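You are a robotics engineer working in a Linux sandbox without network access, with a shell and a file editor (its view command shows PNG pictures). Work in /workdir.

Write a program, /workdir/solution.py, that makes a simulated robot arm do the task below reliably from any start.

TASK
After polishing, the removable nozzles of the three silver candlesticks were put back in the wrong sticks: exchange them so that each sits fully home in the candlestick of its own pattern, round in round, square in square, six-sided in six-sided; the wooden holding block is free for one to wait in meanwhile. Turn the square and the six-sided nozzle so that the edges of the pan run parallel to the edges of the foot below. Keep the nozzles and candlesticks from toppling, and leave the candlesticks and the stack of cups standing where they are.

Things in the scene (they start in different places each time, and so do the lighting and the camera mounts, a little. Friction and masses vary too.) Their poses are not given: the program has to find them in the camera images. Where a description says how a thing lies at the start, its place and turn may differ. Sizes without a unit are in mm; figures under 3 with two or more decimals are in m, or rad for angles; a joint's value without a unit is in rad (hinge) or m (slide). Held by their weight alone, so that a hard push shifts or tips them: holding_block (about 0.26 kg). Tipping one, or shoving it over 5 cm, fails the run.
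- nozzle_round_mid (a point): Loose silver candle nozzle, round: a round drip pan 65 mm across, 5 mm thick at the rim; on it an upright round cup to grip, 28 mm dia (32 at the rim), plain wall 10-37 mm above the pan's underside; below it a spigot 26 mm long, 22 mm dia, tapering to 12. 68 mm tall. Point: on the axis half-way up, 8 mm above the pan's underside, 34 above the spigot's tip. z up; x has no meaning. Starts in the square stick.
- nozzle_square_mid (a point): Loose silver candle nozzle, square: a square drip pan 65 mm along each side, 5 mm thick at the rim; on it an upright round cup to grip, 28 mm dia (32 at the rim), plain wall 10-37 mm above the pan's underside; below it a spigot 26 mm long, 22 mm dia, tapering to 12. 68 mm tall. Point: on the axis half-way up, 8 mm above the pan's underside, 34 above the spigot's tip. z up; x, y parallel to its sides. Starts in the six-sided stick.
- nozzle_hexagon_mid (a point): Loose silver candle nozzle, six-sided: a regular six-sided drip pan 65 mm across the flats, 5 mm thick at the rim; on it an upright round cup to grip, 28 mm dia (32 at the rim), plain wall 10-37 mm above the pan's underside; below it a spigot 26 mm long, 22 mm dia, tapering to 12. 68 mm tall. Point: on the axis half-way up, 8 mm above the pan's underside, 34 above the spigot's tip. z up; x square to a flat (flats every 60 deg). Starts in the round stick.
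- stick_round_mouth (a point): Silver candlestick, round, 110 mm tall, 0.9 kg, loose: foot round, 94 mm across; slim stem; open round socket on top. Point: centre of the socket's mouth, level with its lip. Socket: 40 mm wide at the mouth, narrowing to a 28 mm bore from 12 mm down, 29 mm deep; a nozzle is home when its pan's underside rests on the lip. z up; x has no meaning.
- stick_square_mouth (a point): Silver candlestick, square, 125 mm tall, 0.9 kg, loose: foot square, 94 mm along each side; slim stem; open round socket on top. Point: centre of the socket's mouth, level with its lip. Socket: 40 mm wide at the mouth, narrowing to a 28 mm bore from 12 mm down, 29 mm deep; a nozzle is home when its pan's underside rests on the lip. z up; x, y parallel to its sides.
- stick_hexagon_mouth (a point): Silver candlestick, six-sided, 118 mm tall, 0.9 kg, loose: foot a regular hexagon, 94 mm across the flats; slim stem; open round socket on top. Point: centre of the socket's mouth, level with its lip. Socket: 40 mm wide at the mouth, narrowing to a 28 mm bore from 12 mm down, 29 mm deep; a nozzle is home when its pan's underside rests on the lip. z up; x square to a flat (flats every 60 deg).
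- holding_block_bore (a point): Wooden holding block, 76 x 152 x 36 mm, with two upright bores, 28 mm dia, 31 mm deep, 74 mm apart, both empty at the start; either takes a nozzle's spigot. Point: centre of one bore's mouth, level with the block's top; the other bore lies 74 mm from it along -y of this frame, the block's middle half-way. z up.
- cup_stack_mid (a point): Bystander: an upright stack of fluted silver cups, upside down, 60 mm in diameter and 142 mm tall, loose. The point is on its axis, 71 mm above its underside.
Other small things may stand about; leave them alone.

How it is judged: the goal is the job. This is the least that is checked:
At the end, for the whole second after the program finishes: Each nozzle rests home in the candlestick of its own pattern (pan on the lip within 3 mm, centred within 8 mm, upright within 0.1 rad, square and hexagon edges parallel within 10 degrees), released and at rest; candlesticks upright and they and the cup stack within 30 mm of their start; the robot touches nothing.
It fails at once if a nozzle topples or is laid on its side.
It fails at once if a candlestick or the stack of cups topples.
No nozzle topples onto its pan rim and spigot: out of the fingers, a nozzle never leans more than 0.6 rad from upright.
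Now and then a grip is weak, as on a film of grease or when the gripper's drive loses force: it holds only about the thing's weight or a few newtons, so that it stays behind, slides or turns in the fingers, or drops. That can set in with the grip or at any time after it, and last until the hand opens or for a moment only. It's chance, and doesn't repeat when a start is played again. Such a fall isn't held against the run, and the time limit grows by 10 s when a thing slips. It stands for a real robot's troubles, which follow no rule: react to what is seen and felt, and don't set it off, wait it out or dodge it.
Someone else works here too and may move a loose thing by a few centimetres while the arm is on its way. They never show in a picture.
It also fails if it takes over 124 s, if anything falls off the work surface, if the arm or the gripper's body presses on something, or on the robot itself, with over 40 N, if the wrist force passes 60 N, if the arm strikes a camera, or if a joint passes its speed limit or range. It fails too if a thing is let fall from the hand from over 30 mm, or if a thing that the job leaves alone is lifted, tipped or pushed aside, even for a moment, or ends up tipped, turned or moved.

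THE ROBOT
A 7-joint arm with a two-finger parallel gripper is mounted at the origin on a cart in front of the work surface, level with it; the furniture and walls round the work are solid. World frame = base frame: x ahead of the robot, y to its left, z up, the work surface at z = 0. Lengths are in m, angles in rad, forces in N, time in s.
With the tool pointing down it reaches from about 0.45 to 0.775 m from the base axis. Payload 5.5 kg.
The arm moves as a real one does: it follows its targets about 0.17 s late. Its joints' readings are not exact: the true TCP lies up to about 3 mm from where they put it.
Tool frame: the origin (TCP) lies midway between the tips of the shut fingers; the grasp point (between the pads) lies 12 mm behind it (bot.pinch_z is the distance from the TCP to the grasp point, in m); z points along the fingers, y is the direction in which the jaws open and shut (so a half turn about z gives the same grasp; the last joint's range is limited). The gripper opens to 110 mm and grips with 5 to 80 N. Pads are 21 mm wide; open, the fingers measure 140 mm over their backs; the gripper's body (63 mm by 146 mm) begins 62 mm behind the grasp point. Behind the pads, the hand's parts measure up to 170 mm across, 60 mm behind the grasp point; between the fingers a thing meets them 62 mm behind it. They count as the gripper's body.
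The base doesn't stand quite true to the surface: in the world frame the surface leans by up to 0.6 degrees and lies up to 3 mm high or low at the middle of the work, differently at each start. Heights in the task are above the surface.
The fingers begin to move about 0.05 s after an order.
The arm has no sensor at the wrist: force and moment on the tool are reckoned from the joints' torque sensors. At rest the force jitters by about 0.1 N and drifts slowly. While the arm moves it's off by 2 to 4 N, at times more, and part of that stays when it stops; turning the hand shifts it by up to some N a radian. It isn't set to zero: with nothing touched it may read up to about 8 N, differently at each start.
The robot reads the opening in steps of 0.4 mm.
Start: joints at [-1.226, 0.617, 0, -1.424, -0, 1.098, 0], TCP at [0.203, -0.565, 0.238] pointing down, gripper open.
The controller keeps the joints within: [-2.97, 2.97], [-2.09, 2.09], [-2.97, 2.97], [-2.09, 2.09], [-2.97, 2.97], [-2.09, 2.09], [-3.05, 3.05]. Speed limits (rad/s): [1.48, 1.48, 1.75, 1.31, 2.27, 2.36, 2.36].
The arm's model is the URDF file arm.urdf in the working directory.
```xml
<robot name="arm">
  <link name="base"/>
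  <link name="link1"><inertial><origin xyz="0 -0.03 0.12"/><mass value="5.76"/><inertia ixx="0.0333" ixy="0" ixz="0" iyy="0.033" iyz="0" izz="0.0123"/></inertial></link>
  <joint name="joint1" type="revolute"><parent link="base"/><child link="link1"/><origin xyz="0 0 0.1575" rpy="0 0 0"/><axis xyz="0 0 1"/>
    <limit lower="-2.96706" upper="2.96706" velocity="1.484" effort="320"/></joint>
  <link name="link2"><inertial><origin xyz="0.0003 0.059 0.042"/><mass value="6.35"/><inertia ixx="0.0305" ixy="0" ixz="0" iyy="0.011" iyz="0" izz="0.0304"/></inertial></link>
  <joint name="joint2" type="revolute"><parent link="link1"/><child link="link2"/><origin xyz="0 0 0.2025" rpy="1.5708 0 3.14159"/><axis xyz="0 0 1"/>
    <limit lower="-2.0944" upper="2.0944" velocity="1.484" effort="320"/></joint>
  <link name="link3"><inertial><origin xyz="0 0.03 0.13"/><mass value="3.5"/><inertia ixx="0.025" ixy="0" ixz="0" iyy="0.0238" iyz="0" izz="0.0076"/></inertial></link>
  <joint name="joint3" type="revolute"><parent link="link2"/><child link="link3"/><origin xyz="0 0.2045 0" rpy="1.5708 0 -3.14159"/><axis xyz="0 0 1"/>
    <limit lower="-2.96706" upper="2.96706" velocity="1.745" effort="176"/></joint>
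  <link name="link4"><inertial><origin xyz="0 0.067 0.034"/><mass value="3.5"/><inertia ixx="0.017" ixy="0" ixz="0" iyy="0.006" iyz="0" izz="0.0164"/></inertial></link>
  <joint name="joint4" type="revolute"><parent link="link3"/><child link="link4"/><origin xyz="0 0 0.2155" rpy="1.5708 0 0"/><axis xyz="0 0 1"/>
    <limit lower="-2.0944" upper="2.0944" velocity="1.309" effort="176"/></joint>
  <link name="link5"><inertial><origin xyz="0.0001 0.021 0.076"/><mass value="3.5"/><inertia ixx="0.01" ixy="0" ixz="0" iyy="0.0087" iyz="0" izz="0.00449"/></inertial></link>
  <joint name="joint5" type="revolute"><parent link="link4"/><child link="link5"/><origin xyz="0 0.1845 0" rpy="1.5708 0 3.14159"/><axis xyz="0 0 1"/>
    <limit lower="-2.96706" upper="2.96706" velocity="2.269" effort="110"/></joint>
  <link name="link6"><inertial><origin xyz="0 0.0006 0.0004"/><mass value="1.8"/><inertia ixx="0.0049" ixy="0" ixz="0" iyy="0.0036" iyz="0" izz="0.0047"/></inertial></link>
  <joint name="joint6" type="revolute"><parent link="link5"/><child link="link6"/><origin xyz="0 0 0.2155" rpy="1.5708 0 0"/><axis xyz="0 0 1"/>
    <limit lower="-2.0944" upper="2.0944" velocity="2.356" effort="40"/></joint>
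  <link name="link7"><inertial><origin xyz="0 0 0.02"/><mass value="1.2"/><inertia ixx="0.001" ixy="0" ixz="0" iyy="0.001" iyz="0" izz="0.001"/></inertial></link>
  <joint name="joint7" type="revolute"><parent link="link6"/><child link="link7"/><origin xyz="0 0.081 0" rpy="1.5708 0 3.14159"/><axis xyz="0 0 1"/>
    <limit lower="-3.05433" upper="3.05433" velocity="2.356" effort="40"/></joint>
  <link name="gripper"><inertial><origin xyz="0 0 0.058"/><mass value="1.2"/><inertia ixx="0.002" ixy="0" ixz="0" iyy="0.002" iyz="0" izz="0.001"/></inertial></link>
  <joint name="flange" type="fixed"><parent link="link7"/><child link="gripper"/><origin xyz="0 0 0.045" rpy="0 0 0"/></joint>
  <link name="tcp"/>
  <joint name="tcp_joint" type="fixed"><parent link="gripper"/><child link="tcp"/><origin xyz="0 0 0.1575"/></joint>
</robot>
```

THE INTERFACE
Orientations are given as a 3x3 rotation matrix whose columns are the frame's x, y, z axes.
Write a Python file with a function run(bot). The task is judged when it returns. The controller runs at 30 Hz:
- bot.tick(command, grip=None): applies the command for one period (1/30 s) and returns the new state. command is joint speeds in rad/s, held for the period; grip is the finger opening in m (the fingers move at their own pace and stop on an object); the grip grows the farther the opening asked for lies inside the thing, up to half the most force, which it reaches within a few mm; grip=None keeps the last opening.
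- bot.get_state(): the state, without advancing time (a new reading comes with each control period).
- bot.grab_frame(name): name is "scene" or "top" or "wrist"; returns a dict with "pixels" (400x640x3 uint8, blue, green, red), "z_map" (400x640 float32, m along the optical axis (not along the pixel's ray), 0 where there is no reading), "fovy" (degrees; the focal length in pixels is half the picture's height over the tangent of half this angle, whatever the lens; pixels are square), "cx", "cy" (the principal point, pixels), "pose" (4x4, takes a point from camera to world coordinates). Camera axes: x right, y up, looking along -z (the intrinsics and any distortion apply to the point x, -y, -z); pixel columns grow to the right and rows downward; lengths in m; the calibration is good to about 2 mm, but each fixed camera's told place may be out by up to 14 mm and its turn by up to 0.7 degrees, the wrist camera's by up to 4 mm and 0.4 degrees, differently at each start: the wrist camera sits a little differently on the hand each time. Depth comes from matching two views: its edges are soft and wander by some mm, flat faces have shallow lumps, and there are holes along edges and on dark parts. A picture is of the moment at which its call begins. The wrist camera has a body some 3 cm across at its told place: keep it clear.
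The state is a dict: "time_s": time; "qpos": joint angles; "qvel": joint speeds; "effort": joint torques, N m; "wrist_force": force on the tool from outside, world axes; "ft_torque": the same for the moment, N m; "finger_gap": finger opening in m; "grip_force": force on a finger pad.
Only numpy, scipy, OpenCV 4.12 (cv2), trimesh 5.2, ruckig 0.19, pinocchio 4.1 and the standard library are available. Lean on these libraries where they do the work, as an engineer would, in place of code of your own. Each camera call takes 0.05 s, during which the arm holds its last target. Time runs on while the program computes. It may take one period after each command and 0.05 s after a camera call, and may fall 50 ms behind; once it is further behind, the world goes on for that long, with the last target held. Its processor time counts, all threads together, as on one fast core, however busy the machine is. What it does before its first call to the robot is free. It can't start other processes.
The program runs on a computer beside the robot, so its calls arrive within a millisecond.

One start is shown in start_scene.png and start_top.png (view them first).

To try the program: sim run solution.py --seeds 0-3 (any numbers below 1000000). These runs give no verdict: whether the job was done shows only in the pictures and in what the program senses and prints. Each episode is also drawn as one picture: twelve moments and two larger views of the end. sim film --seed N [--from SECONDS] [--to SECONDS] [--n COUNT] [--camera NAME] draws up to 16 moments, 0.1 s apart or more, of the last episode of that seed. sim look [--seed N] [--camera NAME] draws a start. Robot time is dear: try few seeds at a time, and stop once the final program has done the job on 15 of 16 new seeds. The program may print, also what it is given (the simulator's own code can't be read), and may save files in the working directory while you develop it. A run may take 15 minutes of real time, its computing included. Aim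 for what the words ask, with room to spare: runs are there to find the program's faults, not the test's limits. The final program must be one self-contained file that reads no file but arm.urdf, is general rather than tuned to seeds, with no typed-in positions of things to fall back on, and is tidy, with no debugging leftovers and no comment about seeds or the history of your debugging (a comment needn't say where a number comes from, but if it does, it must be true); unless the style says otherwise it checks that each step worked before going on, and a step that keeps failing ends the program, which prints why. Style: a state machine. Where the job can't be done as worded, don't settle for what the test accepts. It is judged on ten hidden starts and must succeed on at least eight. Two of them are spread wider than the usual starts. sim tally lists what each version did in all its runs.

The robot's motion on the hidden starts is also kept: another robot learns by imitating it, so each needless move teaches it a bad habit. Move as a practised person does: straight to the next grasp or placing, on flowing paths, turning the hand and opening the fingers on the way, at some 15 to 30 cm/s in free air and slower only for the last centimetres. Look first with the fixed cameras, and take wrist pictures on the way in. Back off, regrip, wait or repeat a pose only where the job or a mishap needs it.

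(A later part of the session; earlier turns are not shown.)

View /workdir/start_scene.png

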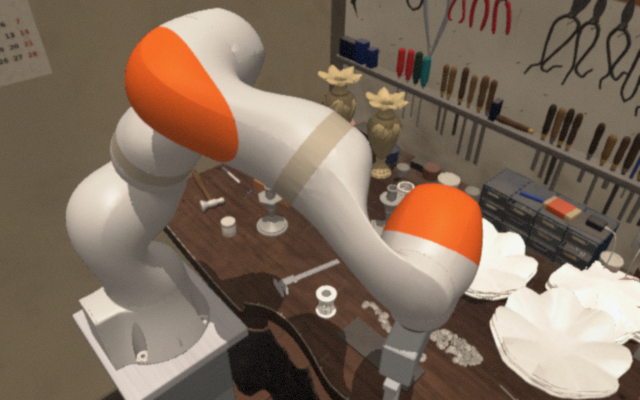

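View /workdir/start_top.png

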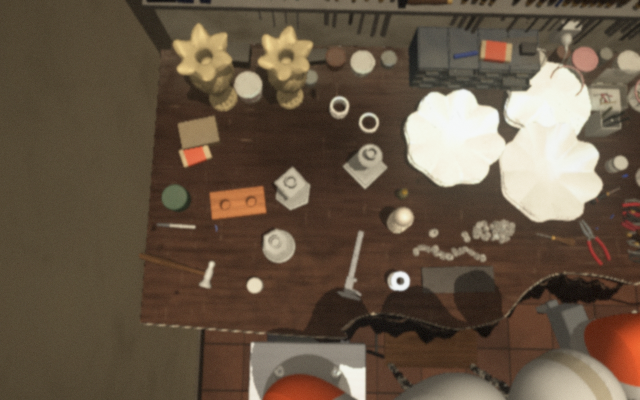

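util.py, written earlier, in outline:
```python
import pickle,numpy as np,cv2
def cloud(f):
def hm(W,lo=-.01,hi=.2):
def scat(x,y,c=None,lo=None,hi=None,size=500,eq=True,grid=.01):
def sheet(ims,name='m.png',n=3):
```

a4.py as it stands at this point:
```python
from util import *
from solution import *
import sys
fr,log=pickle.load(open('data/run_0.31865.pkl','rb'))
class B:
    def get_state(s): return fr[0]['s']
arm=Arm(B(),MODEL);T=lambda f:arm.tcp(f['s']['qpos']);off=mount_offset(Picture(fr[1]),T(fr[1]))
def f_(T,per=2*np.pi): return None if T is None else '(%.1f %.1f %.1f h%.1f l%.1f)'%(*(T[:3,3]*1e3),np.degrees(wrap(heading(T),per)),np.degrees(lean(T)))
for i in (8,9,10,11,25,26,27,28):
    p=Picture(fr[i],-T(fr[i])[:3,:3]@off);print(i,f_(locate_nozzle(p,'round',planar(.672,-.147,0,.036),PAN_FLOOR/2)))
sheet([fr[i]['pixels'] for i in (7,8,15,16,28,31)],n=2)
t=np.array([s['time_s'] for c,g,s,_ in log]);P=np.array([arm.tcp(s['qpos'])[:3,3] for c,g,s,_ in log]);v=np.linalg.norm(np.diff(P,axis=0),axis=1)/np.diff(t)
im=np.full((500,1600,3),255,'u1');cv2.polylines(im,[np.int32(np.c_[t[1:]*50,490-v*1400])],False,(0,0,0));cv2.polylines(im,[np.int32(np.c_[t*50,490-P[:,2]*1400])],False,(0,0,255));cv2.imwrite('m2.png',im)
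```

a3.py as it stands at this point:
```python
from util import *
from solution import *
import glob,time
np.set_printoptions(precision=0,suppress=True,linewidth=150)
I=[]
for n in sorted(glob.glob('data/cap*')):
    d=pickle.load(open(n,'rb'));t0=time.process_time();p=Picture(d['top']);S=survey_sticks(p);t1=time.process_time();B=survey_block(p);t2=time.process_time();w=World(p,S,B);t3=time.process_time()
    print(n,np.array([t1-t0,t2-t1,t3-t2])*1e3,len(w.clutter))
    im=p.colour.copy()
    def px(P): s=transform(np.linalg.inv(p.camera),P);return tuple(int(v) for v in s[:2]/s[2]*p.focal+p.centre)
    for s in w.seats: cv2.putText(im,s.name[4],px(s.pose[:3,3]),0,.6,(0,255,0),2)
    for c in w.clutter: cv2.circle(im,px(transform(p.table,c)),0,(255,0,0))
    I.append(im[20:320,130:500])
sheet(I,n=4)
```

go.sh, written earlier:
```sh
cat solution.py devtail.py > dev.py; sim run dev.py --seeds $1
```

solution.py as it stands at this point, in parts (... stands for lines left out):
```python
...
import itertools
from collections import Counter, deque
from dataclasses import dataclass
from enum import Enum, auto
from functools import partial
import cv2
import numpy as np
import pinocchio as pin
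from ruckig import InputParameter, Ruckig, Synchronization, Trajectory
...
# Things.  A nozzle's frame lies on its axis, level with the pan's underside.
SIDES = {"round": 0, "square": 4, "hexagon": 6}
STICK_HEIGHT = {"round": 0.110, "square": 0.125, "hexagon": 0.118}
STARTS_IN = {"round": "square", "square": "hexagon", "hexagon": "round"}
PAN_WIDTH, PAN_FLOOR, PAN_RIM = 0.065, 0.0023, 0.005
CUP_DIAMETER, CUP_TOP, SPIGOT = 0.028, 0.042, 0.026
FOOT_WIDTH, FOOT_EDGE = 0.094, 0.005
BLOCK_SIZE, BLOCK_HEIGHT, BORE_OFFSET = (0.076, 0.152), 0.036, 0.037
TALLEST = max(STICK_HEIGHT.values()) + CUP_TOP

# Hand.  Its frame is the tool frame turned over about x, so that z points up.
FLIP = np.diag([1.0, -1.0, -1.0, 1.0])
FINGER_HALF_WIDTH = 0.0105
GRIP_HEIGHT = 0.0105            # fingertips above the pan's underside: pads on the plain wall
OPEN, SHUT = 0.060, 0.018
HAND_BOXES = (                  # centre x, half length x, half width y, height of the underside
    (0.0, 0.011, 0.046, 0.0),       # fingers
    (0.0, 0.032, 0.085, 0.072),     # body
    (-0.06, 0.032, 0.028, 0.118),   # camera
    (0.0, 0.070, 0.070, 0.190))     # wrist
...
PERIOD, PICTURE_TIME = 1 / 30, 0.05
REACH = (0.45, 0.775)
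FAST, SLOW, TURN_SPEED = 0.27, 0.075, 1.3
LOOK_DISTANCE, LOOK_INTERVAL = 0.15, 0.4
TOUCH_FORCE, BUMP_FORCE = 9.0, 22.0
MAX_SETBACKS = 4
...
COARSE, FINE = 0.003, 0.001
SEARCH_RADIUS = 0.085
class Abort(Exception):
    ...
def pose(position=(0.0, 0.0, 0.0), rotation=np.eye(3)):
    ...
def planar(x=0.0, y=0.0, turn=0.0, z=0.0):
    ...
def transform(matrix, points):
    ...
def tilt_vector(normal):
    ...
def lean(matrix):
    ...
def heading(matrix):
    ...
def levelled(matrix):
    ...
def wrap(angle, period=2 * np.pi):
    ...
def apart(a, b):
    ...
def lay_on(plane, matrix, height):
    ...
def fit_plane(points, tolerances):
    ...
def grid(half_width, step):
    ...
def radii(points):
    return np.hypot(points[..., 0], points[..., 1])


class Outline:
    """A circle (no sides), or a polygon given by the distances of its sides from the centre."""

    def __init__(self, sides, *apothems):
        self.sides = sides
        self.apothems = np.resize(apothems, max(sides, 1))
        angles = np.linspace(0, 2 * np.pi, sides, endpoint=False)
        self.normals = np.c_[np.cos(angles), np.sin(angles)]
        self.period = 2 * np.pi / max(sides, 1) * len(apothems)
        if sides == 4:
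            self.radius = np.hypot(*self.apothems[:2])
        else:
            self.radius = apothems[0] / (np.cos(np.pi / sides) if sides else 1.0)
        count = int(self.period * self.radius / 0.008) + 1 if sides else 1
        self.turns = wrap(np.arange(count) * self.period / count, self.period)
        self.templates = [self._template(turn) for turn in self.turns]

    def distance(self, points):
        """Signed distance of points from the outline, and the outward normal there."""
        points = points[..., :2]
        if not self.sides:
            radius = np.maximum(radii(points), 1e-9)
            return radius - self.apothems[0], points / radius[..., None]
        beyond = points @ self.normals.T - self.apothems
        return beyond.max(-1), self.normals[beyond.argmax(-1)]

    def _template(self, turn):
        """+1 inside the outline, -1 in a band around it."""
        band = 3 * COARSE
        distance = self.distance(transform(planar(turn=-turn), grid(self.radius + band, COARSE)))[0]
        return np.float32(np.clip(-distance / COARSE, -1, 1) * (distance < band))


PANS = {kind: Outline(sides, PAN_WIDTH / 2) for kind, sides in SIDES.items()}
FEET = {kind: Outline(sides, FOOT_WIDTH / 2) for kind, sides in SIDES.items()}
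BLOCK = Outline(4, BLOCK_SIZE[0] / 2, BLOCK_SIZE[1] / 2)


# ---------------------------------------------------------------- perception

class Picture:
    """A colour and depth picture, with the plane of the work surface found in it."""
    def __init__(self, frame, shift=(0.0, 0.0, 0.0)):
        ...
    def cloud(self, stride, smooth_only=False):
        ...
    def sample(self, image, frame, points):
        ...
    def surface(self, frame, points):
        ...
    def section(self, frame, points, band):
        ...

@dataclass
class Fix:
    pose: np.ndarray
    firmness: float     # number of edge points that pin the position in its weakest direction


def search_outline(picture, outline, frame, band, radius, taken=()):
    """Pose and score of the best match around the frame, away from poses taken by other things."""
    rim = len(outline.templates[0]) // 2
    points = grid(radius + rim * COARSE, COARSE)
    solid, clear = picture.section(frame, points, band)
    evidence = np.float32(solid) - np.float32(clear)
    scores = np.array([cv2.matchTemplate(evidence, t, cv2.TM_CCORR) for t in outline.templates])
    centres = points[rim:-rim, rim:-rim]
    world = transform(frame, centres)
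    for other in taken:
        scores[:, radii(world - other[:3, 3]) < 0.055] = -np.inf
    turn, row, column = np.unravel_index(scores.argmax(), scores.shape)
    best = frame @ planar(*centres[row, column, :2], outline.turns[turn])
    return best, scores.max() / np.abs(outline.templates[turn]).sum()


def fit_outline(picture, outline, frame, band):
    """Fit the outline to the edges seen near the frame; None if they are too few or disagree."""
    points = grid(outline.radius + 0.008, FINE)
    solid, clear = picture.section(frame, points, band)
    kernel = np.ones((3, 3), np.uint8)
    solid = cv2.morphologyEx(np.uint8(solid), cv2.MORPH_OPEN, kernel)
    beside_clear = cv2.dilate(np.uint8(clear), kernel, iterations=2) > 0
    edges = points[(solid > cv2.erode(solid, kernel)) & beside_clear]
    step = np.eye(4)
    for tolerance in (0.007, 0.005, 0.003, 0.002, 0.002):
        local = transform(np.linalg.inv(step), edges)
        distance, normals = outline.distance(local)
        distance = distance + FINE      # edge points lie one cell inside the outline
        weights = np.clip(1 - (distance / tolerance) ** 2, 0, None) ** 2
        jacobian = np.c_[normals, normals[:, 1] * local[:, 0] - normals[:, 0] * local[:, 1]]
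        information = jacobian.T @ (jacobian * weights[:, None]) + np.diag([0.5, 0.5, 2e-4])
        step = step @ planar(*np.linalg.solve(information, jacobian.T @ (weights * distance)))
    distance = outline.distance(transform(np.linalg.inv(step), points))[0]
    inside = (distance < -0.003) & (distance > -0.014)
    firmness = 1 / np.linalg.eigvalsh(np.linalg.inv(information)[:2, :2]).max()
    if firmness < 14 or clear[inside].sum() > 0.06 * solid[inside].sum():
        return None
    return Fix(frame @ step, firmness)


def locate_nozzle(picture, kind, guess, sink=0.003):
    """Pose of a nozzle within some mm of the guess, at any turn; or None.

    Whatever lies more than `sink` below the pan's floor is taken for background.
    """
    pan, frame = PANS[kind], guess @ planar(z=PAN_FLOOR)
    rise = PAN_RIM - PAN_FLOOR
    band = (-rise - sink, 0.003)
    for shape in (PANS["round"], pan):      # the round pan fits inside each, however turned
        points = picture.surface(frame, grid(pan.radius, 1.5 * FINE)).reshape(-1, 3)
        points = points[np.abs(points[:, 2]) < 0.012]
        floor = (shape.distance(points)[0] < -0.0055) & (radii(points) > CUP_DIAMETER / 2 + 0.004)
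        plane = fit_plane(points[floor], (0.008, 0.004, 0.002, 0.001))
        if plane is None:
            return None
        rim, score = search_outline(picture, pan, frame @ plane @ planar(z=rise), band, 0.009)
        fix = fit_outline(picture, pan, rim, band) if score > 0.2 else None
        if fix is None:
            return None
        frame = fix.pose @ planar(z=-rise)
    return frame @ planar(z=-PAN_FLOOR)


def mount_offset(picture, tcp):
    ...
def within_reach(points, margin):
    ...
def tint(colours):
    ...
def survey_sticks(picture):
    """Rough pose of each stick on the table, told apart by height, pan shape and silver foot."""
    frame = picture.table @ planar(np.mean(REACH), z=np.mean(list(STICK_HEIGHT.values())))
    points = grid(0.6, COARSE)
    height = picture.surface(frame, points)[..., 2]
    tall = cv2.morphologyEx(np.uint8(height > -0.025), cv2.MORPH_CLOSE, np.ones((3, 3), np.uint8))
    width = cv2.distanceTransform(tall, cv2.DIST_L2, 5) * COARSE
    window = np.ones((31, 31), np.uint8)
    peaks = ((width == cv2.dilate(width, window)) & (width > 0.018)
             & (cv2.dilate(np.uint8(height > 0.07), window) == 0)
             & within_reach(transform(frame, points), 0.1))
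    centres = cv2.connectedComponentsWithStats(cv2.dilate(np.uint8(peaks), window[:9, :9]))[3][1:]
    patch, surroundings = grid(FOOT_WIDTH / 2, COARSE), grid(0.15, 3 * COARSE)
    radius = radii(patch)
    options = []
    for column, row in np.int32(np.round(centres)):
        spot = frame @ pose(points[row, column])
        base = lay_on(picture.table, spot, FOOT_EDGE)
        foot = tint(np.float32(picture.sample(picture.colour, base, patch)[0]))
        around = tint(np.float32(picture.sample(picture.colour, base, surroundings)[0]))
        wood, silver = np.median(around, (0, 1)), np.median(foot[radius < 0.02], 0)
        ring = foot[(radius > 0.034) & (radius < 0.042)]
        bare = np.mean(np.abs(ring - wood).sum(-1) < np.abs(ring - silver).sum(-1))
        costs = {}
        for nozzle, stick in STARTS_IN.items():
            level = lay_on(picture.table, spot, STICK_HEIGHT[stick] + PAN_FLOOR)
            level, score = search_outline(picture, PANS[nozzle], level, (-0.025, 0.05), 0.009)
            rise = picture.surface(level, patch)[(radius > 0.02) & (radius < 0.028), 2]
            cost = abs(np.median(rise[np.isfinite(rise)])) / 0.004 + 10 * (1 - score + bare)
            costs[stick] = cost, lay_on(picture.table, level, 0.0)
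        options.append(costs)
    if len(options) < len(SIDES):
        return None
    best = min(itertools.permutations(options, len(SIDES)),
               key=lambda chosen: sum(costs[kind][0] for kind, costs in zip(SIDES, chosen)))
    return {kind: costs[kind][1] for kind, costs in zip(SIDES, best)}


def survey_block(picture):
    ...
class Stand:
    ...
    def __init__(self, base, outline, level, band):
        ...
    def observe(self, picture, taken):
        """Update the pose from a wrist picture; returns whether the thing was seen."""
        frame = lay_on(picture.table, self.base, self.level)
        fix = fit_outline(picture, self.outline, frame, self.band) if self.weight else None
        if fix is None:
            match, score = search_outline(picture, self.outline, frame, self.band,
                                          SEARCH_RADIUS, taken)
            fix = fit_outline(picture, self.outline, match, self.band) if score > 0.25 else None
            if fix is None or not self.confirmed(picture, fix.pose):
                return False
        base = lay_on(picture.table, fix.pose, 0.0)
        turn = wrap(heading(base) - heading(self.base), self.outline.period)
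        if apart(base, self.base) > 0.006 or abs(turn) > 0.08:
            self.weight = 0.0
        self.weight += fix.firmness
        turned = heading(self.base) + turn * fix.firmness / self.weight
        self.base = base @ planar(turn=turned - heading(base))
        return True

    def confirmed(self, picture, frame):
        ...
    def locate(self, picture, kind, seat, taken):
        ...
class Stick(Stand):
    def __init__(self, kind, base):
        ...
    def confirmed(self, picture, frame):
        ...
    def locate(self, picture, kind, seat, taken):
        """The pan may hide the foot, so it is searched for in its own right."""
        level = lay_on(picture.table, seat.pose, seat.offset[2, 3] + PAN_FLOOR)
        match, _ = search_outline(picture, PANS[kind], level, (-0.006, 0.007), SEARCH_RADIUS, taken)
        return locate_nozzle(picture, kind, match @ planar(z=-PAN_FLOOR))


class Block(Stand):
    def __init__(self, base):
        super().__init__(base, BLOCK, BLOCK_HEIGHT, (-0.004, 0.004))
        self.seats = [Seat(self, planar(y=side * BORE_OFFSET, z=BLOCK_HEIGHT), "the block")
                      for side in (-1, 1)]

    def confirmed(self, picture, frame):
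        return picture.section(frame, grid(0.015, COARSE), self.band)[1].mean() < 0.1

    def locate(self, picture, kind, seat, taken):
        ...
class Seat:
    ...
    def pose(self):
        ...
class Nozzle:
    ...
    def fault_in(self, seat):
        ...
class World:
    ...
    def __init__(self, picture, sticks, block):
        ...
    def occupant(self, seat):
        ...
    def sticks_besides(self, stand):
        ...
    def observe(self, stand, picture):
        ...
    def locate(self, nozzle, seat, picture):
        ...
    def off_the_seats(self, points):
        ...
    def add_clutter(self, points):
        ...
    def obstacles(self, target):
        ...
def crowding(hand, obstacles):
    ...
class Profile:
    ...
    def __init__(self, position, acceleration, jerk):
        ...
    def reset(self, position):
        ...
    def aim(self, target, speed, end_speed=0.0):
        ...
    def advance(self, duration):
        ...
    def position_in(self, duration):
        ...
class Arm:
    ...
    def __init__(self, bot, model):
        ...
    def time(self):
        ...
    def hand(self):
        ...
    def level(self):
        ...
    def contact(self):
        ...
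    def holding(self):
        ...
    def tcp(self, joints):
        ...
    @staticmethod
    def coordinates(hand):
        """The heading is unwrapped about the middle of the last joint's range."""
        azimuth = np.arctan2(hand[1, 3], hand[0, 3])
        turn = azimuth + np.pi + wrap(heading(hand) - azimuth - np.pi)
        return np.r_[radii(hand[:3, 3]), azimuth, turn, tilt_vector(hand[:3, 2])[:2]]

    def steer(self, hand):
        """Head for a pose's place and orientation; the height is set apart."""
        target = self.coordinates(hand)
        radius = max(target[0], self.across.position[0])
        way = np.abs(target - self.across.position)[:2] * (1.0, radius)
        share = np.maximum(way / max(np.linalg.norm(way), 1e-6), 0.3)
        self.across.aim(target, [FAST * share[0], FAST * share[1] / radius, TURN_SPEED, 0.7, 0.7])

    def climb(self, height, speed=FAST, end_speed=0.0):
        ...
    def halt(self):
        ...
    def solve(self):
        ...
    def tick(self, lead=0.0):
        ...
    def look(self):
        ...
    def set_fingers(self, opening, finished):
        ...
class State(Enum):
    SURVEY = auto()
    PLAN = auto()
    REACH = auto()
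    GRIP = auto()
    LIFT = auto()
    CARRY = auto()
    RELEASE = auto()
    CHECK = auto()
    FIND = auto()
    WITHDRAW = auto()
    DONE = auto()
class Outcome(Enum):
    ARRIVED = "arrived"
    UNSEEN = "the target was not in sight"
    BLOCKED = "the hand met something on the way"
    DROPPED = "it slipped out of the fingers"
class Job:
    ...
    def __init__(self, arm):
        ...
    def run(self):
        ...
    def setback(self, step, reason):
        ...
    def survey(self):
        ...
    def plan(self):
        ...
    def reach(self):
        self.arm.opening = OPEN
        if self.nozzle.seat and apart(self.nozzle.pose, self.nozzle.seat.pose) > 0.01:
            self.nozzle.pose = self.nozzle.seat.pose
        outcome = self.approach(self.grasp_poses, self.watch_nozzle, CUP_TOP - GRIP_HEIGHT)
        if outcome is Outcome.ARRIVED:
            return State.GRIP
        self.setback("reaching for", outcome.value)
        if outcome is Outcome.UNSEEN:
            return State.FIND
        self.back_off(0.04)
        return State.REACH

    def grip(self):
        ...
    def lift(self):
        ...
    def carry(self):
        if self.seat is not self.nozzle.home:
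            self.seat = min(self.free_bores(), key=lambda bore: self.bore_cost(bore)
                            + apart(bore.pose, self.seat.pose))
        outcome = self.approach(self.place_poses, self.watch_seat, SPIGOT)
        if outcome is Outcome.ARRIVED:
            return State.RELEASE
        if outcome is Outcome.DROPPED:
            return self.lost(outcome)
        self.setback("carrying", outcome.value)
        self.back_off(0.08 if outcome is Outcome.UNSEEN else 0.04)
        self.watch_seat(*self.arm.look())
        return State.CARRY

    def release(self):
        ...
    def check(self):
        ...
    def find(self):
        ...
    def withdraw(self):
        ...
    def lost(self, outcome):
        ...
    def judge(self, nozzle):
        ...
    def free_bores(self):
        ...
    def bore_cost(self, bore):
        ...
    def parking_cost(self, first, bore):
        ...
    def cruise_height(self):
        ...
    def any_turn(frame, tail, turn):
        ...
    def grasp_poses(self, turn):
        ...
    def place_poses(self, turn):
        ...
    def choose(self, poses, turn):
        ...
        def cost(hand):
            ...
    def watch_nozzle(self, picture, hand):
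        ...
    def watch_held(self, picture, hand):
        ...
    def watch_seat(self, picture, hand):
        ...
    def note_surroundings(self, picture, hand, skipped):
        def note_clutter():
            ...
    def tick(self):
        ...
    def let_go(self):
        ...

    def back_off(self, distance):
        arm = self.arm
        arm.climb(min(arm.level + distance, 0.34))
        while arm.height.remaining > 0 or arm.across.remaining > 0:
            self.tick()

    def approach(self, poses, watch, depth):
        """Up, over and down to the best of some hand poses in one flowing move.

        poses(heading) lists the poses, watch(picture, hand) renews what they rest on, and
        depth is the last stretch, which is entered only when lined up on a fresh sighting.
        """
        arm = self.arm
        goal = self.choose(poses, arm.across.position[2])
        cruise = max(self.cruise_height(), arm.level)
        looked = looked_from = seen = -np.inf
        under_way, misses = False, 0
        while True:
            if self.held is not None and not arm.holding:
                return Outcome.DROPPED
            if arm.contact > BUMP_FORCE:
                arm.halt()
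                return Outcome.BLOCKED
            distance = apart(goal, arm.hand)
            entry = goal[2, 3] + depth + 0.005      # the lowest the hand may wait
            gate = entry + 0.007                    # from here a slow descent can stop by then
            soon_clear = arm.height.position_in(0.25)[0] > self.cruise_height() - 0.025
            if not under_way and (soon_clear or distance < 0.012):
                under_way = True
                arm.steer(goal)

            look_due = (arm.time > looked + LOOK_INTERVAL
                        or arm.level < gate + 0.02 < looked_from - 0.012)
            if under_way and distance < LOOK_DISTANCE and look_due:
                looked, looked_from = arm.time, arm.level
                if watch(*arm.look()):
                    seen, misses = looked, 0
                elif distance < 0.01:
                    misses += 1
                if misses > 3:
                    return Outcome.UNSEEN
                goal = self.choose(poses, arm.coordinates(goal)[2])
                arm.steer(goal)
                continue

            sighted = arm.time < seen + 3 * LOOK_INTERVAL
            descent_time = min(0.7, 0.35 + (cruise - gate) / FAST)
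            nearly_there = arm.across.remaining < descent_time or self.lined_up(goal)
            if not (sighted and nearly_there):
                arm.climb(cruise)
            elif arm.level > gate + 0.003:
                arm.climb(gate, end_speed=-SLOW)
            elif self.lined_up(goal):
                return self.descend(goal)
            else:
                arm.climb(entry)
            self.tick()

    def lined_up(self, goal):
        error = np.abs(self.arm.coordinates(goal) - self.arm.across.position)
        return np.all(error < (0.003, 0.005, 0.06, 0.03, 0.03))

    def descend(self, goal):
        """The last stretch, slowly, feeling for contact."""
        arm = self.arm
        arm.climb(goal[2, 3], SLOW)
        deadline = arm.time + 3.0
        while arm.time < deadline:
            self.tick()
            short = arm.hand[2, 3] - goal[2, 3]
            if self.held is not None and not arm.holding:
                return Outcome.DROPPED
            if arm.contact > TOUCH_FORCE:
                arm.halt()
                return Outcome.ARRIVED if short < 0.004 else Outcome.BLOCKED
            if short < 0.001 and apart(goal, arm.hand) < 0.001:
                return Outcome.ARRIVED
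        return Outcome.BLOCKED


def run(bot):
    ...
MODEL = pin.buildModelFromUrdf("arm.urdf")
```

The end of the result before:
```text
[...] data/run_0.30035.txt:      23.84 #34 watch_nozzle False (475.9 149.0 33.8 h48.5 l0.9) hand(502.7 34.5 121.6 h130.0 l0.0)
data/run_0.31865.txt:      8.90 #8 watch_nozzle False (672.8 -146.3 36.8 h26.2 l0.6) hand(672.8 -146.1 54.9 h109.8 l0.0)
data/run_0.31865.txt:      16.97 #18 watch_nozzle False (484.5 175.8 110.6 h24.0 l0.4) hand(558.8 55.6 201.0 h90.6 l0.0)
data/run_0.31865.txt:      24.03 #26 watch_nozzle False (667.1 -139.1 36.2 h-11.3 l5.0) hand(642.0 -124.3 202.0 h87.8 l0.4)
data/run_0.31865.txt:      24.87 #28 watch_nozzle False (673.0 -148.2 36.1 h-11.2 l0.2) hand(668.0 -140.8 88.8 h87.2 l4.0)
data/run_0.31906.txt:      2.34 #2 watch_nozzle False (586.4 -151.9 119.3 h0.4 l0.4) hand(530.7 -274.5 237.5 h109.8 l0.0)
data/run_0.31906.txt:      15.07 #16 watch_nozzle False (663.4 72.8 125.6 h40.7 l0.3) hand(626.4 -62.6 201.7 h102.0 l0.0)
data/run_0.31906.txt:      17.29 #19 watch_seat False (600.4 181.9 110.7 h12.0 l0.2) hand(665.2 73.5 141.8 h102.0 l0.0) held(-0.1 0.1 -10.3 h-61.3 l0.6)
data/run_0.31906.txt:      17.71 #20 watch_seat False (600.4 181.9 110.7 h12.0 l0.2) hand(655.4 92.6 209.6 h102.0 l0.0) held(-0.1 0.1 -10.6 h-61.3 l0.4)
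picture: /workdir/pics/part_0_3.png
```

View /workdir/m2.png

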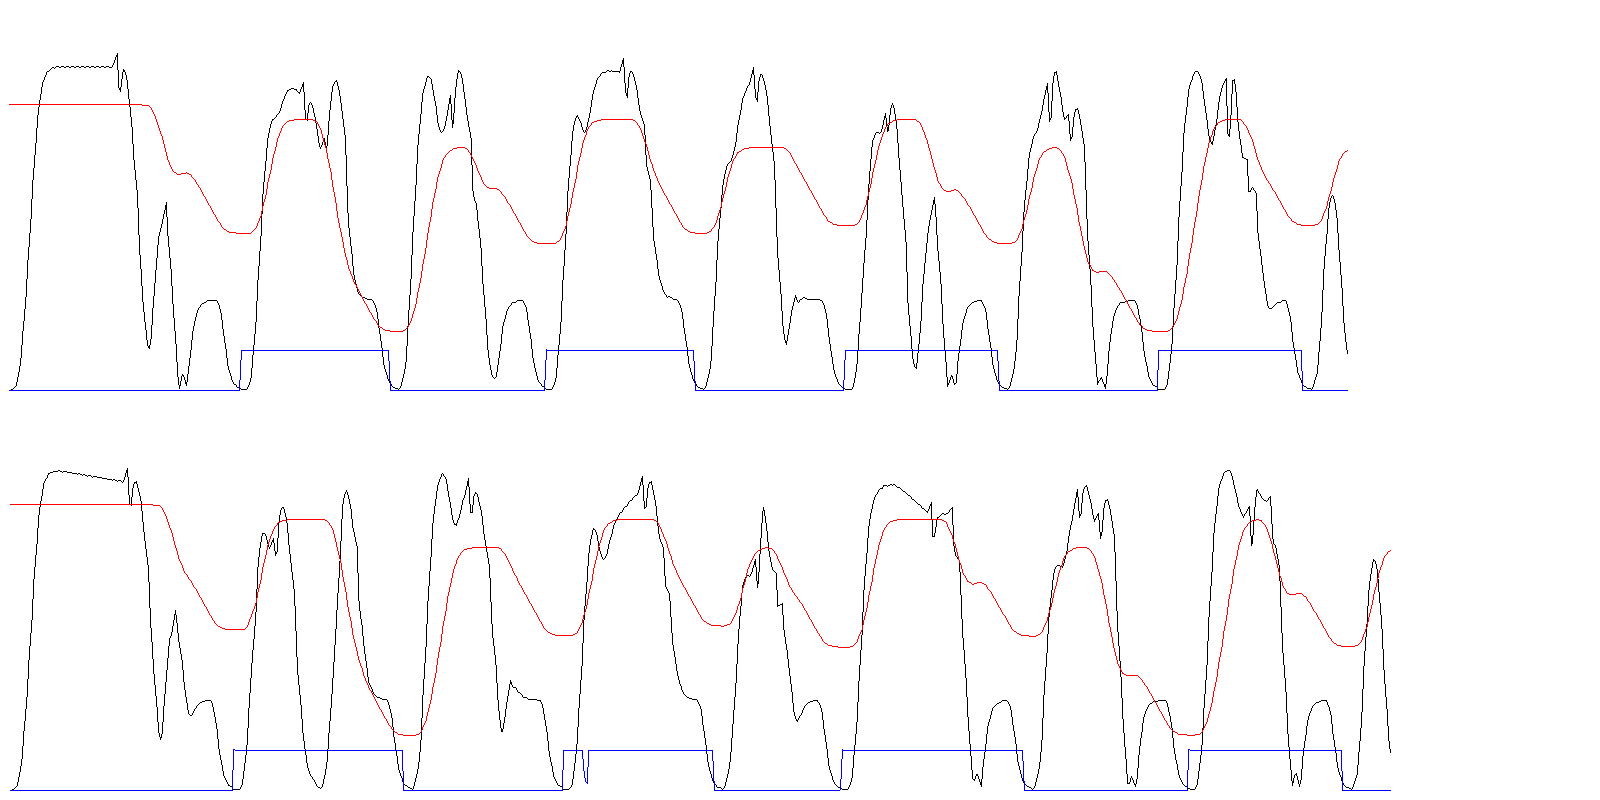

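```bash
cd /workdir; cat > a4.py <<'E'
from util import *
from solution import *
fr,log=load('0.28802')
class B:
    def get_state(s): return fr[0]['s']
arm=Arm(B(),MODEL);T=lambda f:arm.tcp(f['s']['qpos']);off=mount_offset(Picture(fr[1]),T(fr[1]))
def f_(T,per=2*np.pi): return None if T is None else '(%.1f %.1f %.1f h%.1f l%.1f)'%(*(T[:3,3]*1e3),np.degrees(wrap(heading(T),per)),np.degrees(lean(T)))
for i in range(2,13):
    p=Picture(fr[i],-T(fr[i])[:3,:3]@off);m,sc=search_outline(p,BLOCK,lay_on(p.table,planar(.53,.09),.036),(-.004,.004),.085);x=fit_outline(p,BLOCK,m,(-.004,.004));print(i,f_(m),sc,x and (f_(x.pose),x.firmness))
sheet([fr[i]['pixels'] for i in (3,4,7,8,9,11)],n=2)
E
python a4.py
```

View /workdir/m.png

View /workdir/pics/part_0_3.png

```text
2 (617.0 2.8 33.3 h-21.2 l0.3) 0.058184344 None
3 (533.0 89.9 34.0 h15.9 l0.2) 0.2104793 None
4 (530.0 89.9 34.2 h21.2 l0.2) 0.3893039 ('(529.6 90.6 34.2 h20.4 l0.2)', np.float64(37.08207572684708))
5 (533.0 89.9 34.1 h15.9 l0.2) 0.3280318 ('(529.8 90.4 34.1 h21.0 l0.2)', np.float64(28.899224849043623))
6 (569.0 2.8 34.0 h-10.6 l0.3) 0.076538995 None
7 (575.0 47.8 34.1 h-10.6 l0.3) 0.08612062 None
8 (518.0 74.8 34.5 h42.4 l0.3) 0.18779442 None
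9 (530.0 89.8 34.8 h21.2 l0.3) 0.2843265 ('(530.3 92.2 34.8 h19.9 l0.3)', np.float64(20.087107622988913))
10 (530.0 89.8 34.7 h21.2 l0.3) 0.28365645 ('(530.5 92.3 34.7 h19.6 l0.3)', np.float64(21.316081469620208))
11 (524.0 83.8 34.7 h31.8 l0.3) 0.26295495 None
12 (530.0 89.8 35.0 h21.2 l0.3) 0.2857047 ('(530.1 91.8 35.0 h20.4 l0.3)', np.float64(18.020104020949564))
```

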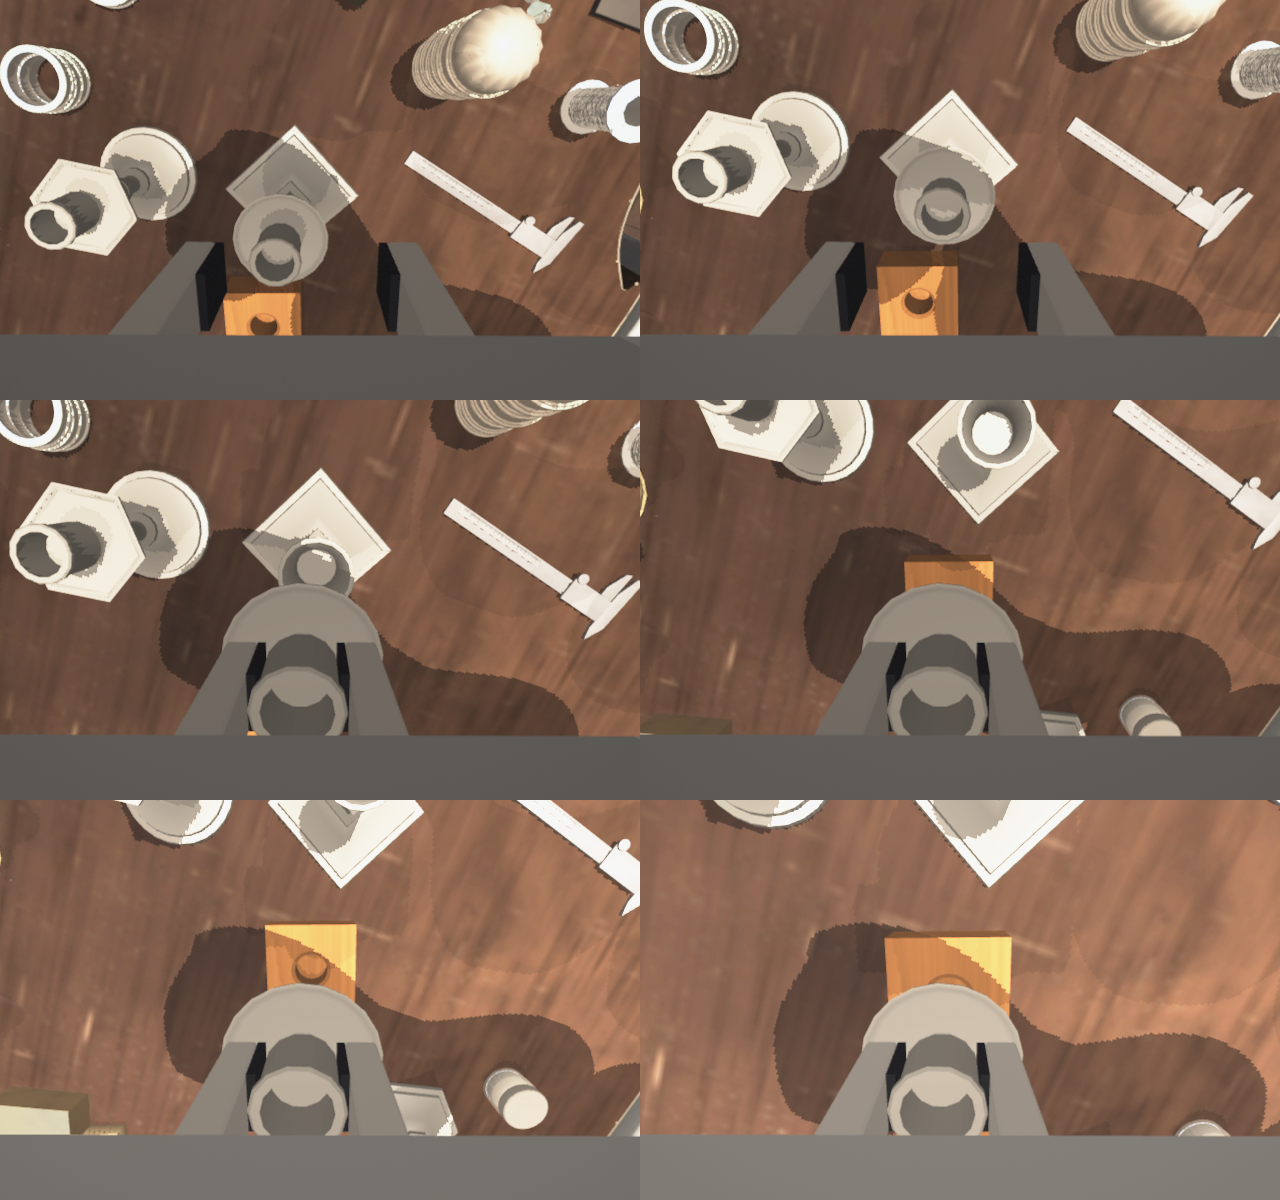

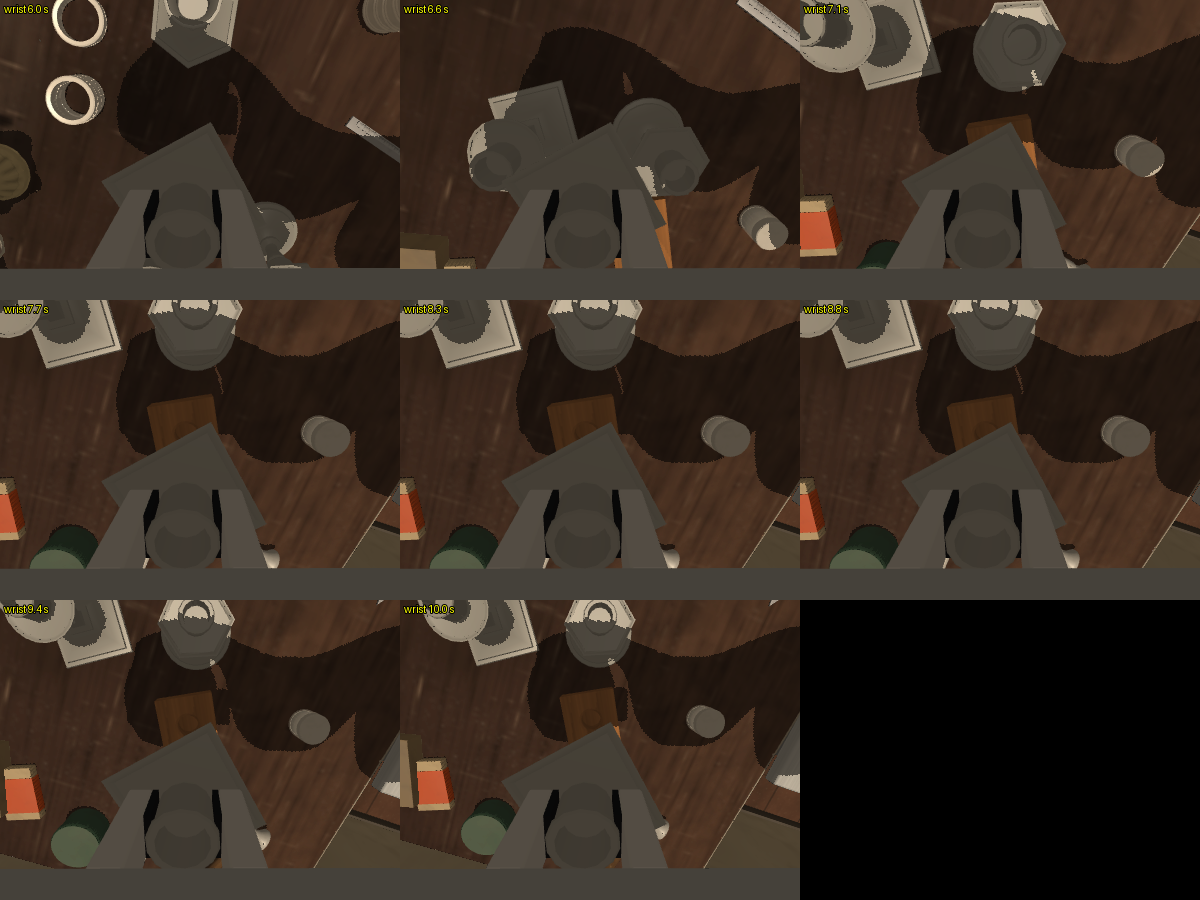

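```bash
cd /workdir; python - <<'E'
s=open('solution.py').read()
def rep(a,b):
    global s
    assert s.count(a)==1,(a,s.count(a));s=s.replace(a,b)
rep('''BLOCK_SIZE, BLOCK_HEIGHT, BORE_OFFSET = (0.076, 0.152), 0.036, 0.037
''','''BLOCK_SIZE, BLOCK_HEIGHT = (0.076, 0.152), 0.036
BORES, BORE_RADIUS = ((0.0, -0.037), (0.0, 0.037)), 0.014
''')
rep('''    def __init__(self, sides, *apothems):
        self.sides = sides
''','''    def __init__(self, sides, *apothems, bores=()):
        self.sides, self.bores = sides, bores
''')
rep('''        return beyond.max(-1), self.normals[beyond.argmax(-1)]
''','''        distance, normals = beyond.max(-1), self.normals[beyond.argmax(-1)]
        for bore in self.bores:
            radius = np.maximum(radii(points - bore), 1e-9)
            nearer = BORE_RADIUS - radius > distance
            distance[nearer] = BORE_RADIUS - radius[nearer]
            normals[nearer] = (bore - points[nearer]) / radius[nearer, None]
        return distance, normals
''')
rep('''        """+1 inside the outline, -1 in a band around it."""''','''        """Weights for solid and for see-through cells; contradictions count most."""''')
rep('''        return np.float32(np.clip(-distance / COARSE, -1, 1) * (distance < band))
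''','''        inside = np.clip(-distance / COARSE, 0, 1)
        around = np.clip(distance / COARSE, 0, 1) * (distance < band)
        return np.float32(np.dstack([inside - around, 0.3 * around - 2 * inside]))
''')
rep("BLOCK_SIZE[1] / 2)","BLOCK_SIZE[1] / 2, bores=BORES)")
a=s.index('def search_outline');b=s.index('def fit_outline')
s=s[:a]+'''def search_outline(picture, outline, frame, band, radius, taken=(), swivel=np.pi):
    """Pose and score (1 at best) of the best match within a radius and a swivel of the frame.

    Places near the poses taken by other things are left out.
    """
    rim = len(outline.templates[0]) // 2
    points = grid(radius + rim * COARSE, COARSE)
    evidence = np.float32(np.dstack(picture.section(frame, points, band)))
    tried = np.flatnonzero(np.abs(outline.turns) <= swivel)
    scores = np.array([cv2.matchTemplate(evidence, outline.templates[index], cv2.TM_CCORR)
                       for index in tried])
    centres = points[rim:-rim, rim:-rim]
    world = transform(frame, centres)
    for other in taken:
        scores[:, radii(world - other[:3, 3]) < 0.055] = -np.inf
    index, row, column = np.unravel_index(scores.argmax(), scores.shape)
    best = frame @ planar(*centres[row, column, :2], outline.turns[tried[index]])
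    return best, scores.max() / np.maximum(outline.templates[0], 0).sum()


'''+s[b:]
rep('''SEARCH_RADIUS, taken)
            fix = fit_outline(picture, self.outline, match, self.band) if score > 0.25 else None''','''SEARCH_RADIUS, taken, swivel=np.pi / 4)
            fix = fit_outline(picture, self.outline, match, self.band) if score > 0.13 else None''')
rep("if score > 0.2 else None","if score > 0.1 else None")
rep('''[Seat(self, planar(y=side * BORE_OFFSET, z=BLOCK_HEIGHT), "the block")
                      for side in (-1, 1)]''','''[Seat(self, planar(*bore, z=BLOCK_HEIGHT), "the block") for bore in BORES]''')
rep('''        return picture.section(frame, grid(0.015, COARSE), self.band)[1].mean() < 0.1
''','''        points = grid(self.outline.radius, COARSE)
        solid, clear = picture.section(frame, points, self.band)
        inside = self.outline.distance(points)[0] < -COARSE
        return clear[inside].sum() < 0.04 * solid[inside].sum()
''')
rep("10 * (1 - score + bare)","6 * (1 - score) + 10 * bare")
rep('''        goal = self.choose(poses, arm.across.position[2])
''','''        goal = self.choose(poses, arm.across.position[2])
        goal = self.choose(poses, arm.turn_beside(goal))
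''')
rep('''    def steer(self, hand):''','''    def turn_beside(self, goal):
        """The heading the hand would have at a pose's azimuth if the wrist were left alone."""
        return self.across.position[2] + self.coordinates(goal)[1] - self.across.position[1]

    def steer(self, hand):''')
rep('''            entry = goal[2, 3] + depth + 0.005      # the lowest the hand may wait
            gate = entry + 0.007                    # from here a slow descent can stop by then
''','''            if abs(goal[2, 3] + depth + 0.015 - gate) > 0.004:
                gate = goal[2, 3] + depth + 0.015       # a slow descent can still stop from here
''')
rep("looked = looked_from = seen = -np.inf","gate = looked = looked_from = seen = -np.inf")
a=s.index('            look_due = (');b=s.index('    def lined_up')
s=s[:a]+'''            look_due = (arm.time > looked + (LOOK_INTERVAL if seen == looked else 0.25)
                        or arm.level < gate + 0.02 < looked_from - 0.012)
            in_view = distance < 0.03 or (distance < LOOK_DISTANCE and arm.level > cruise - 0.04)
            if under_way and in_view and look_due:
                looked, looked_from = arm.time, arm.level
                if watch(*arm.look()):
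                    seen, misses = looked, 0
                elif distance < 0.01:
                    misses += 1
                if misses > 4:
                    return Outcome.UNSEEN
                goal = self.choose(poses, arm.coordinates(goal)[2])
                arm.steer(goal)
                continue

            sighted = arm.time < seen + 2.5 * LOOK_INTERVAL
            descent_time = min(0.7, 0.35 + (cruise - gate) / FAST)
            nearly_there = arm.across.remaining < descent_time or self.lined_up(goal)
            if not (under_way and nearly_there and (sighted or (stand.weight and not misses))):
                arm.climb(cruise)
            elif arm.level > gate:
                arm.climb(gate, end_speed=-SLOW)
            elif sighted and self.lined_up(goal):
                return self.descend(goal)
            else:
                arm.climb(gate - 0.011)
            self.tick()

'''+s[b:]
rep("def approach(self, poses, watch, depth):","def approach(self, stand, poses, watch, depth):")
rep("self.approach(self.grasp_poses, self.watch_nozzle, CUP_TOP - GRIP_HEIGHT)","self.approach(self.nozzle.seat.stand, self.grasp_poses, self.watch_nozzle,\n                                CUP_TOP - GRIP_HEIGHT)")
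rep("self.approach(self.place_poses,","self.approach(self.seat.stand, self.place_poses,")
rep("if short < 0.004 else","if short < 0.005 else")
open('solution.py','w').write(s)
E
sed -i 's/(-.004,.004),.085)/(-.004,.004),.085,swivel=.8)/; s/planar(.53,.09),.036/planar(.55,.06,.3),.036/' a4.py; python a4.py; python a3.py >/dev/null; sh go.sh 6-9
```

View /workdir/m.png

```text
2 (587.2 -19.7 33.2 h-4.0 l0.3) 0.02863834 None
3 (528.8 87.8 34.0 h22.5 l0.2) 0.27290723 ('(529.8 89.6 34.0 h20.2 l0.2)', np.float64(16.612762438045316))
4 (527.9 90.7 34.2 h22.5 l0.2) 0.4573101 ('(529.7 90.3 34.2 h20.4 l0.2)', np.float64(44.66604881898832))
5 (527.9 90.7 34.1 h22.5 l0.2) 0.38714632 ('(529.5 90.0 34.1 h20.9 l0.2)', np.float64(30.581859431857847))
6 (556.1 -10.5 33.9 h-19.9 l0.3) 0.02988693 None
7 (575.6 58.3 34.2 h-9.3 l0.3) 0.031860854 None
8 (527.9 90.7 34.6 h22.5 l0.3) 0.16044004 None
9 (527.9 90.7 34.8 h22.5 l0.3) 0.33156392 ('(530.3 91.8 34.8 h19.9 l0.3)', np.float64(25.977446508433896))
10 (527.9 90.7 34.7 h22.5 l0.3) 0.32532728 ('(530.4 92.0 34.7 h19.7 l0.3)', np.float64(26.492707674278957))
11 (527.9 90.7 34.7 h22.5 l0.3) 0.24188899 None
12 (527.9 90.7 35.0 h22.5 l0.3) 0.28475714 ('(530.4 91.9 35.0 h20.2 l0.3)', np.float64(18.34037137469287))
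seed 6: ran (27.29 s, 0.28 s of it while the program computed)
  peaks (forces smoothed over 0.04 s; joint_speed as a share of its limit): {'wrist_N': 3.29, 'joint_speed': 0.58}
  printed:
     7.74 check square in the block(-0.2 -0.3 0.4 h-7.1 l0.0)
    13.39 check hexagon in the hexagon stick(0.6 0.2 0.4 h0.3 l0.1)
    19.61 check round in the round stick(0.2 -0.5 0.4 h-0.0 l0.0)
    25.04 check square in the square stick(0.4 -0.5 0.4 h-0.2 l0.1)
     25.8 s  all three nozzles are home
    key 0.30227
seed 7: ran (27.35 s, 0.28 s of it while the program computed)
  peaks (forces smoothed over 0.04 s; joint_speed as a share of its limit): {'wrist_N': 3.37, 'joint_speed': 0.68}
  printed:
     7.30 check hexagon in the block(-0.2 0.2 0.4 h-22.7 l0.2)
    12.58 check round in the round stick(-0.5 -0.0 0.3 h-0.0 l0.1)
    18.42 check square in the square stick(-0.3 -0.7 0.4 h0.5 l0.0)
    25.07 check hexagon in the hexagon stick(-0.8 -0.4 0.4 h-0.2 l0.0)
     25.9 s  all three nozzles are home
    key 0.29972
    low grip force 11.1833 11.75 15
seed 8: ran (26.2 s, 0.27 s of it while the program computed)
  peaks (forces smoothed over 0.04 s; joint_speed as a share of its limit): {'wrist_N': 3.93, 'joint_speed': 0.62}
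  printed:
     7.82 check square in the block(0.7 -0.7 0.4 h-24.6 l0.0)
    13.22 check hexagon in the hexagon stick(-0.2 -0.5 0.6 h-0.6 l0.0)
    18.32 check round in the round stick(-0.6 -0.6 0.5 h0.0 l0.1)
    23.93 check square in the square stick(-0.3 -0.7 0.6 h-0.3 l0.1)
     24.8 s  all three nozzles are home
    key 0.29144
seed 9: ran (27.26 s, 0.28 s of it while the program computed)
  peaks (forces smoothed over 0.04 s; joint_speed as a share of its limit): {'wrist_N': 3.85, 'joint_speed': 0.61}
  printed:
     7.75 check square in the block(0.2 -0.7 0.4 h-9.9 l0.1)
    14.30 check hexagon in the hexagon stick(0.4 -0.0 0.4 h-0.2 l0.1)
    19.50 check round in the round stick(0.3 -0.2 0.4 h0.0 l0.1)
    24.98 check square in the square stick(-0.1 -0.3 0.3 h-0.6 l0.1)
     25.8 s  all three nozzles are home
    key 0.30007
    low grip force 10.9833 19.3667 153
seed 6 drawn, picture: /workdir/pics/film_20_6.png
seed 7 drawn, picture: /workdir/pics/film_20_7.png
seed 8 drawn, picture: /workdir/pics/film_20_8.png
seed 9 drawn, picture: /workdir/pics/film_20_9.png
4 run
```

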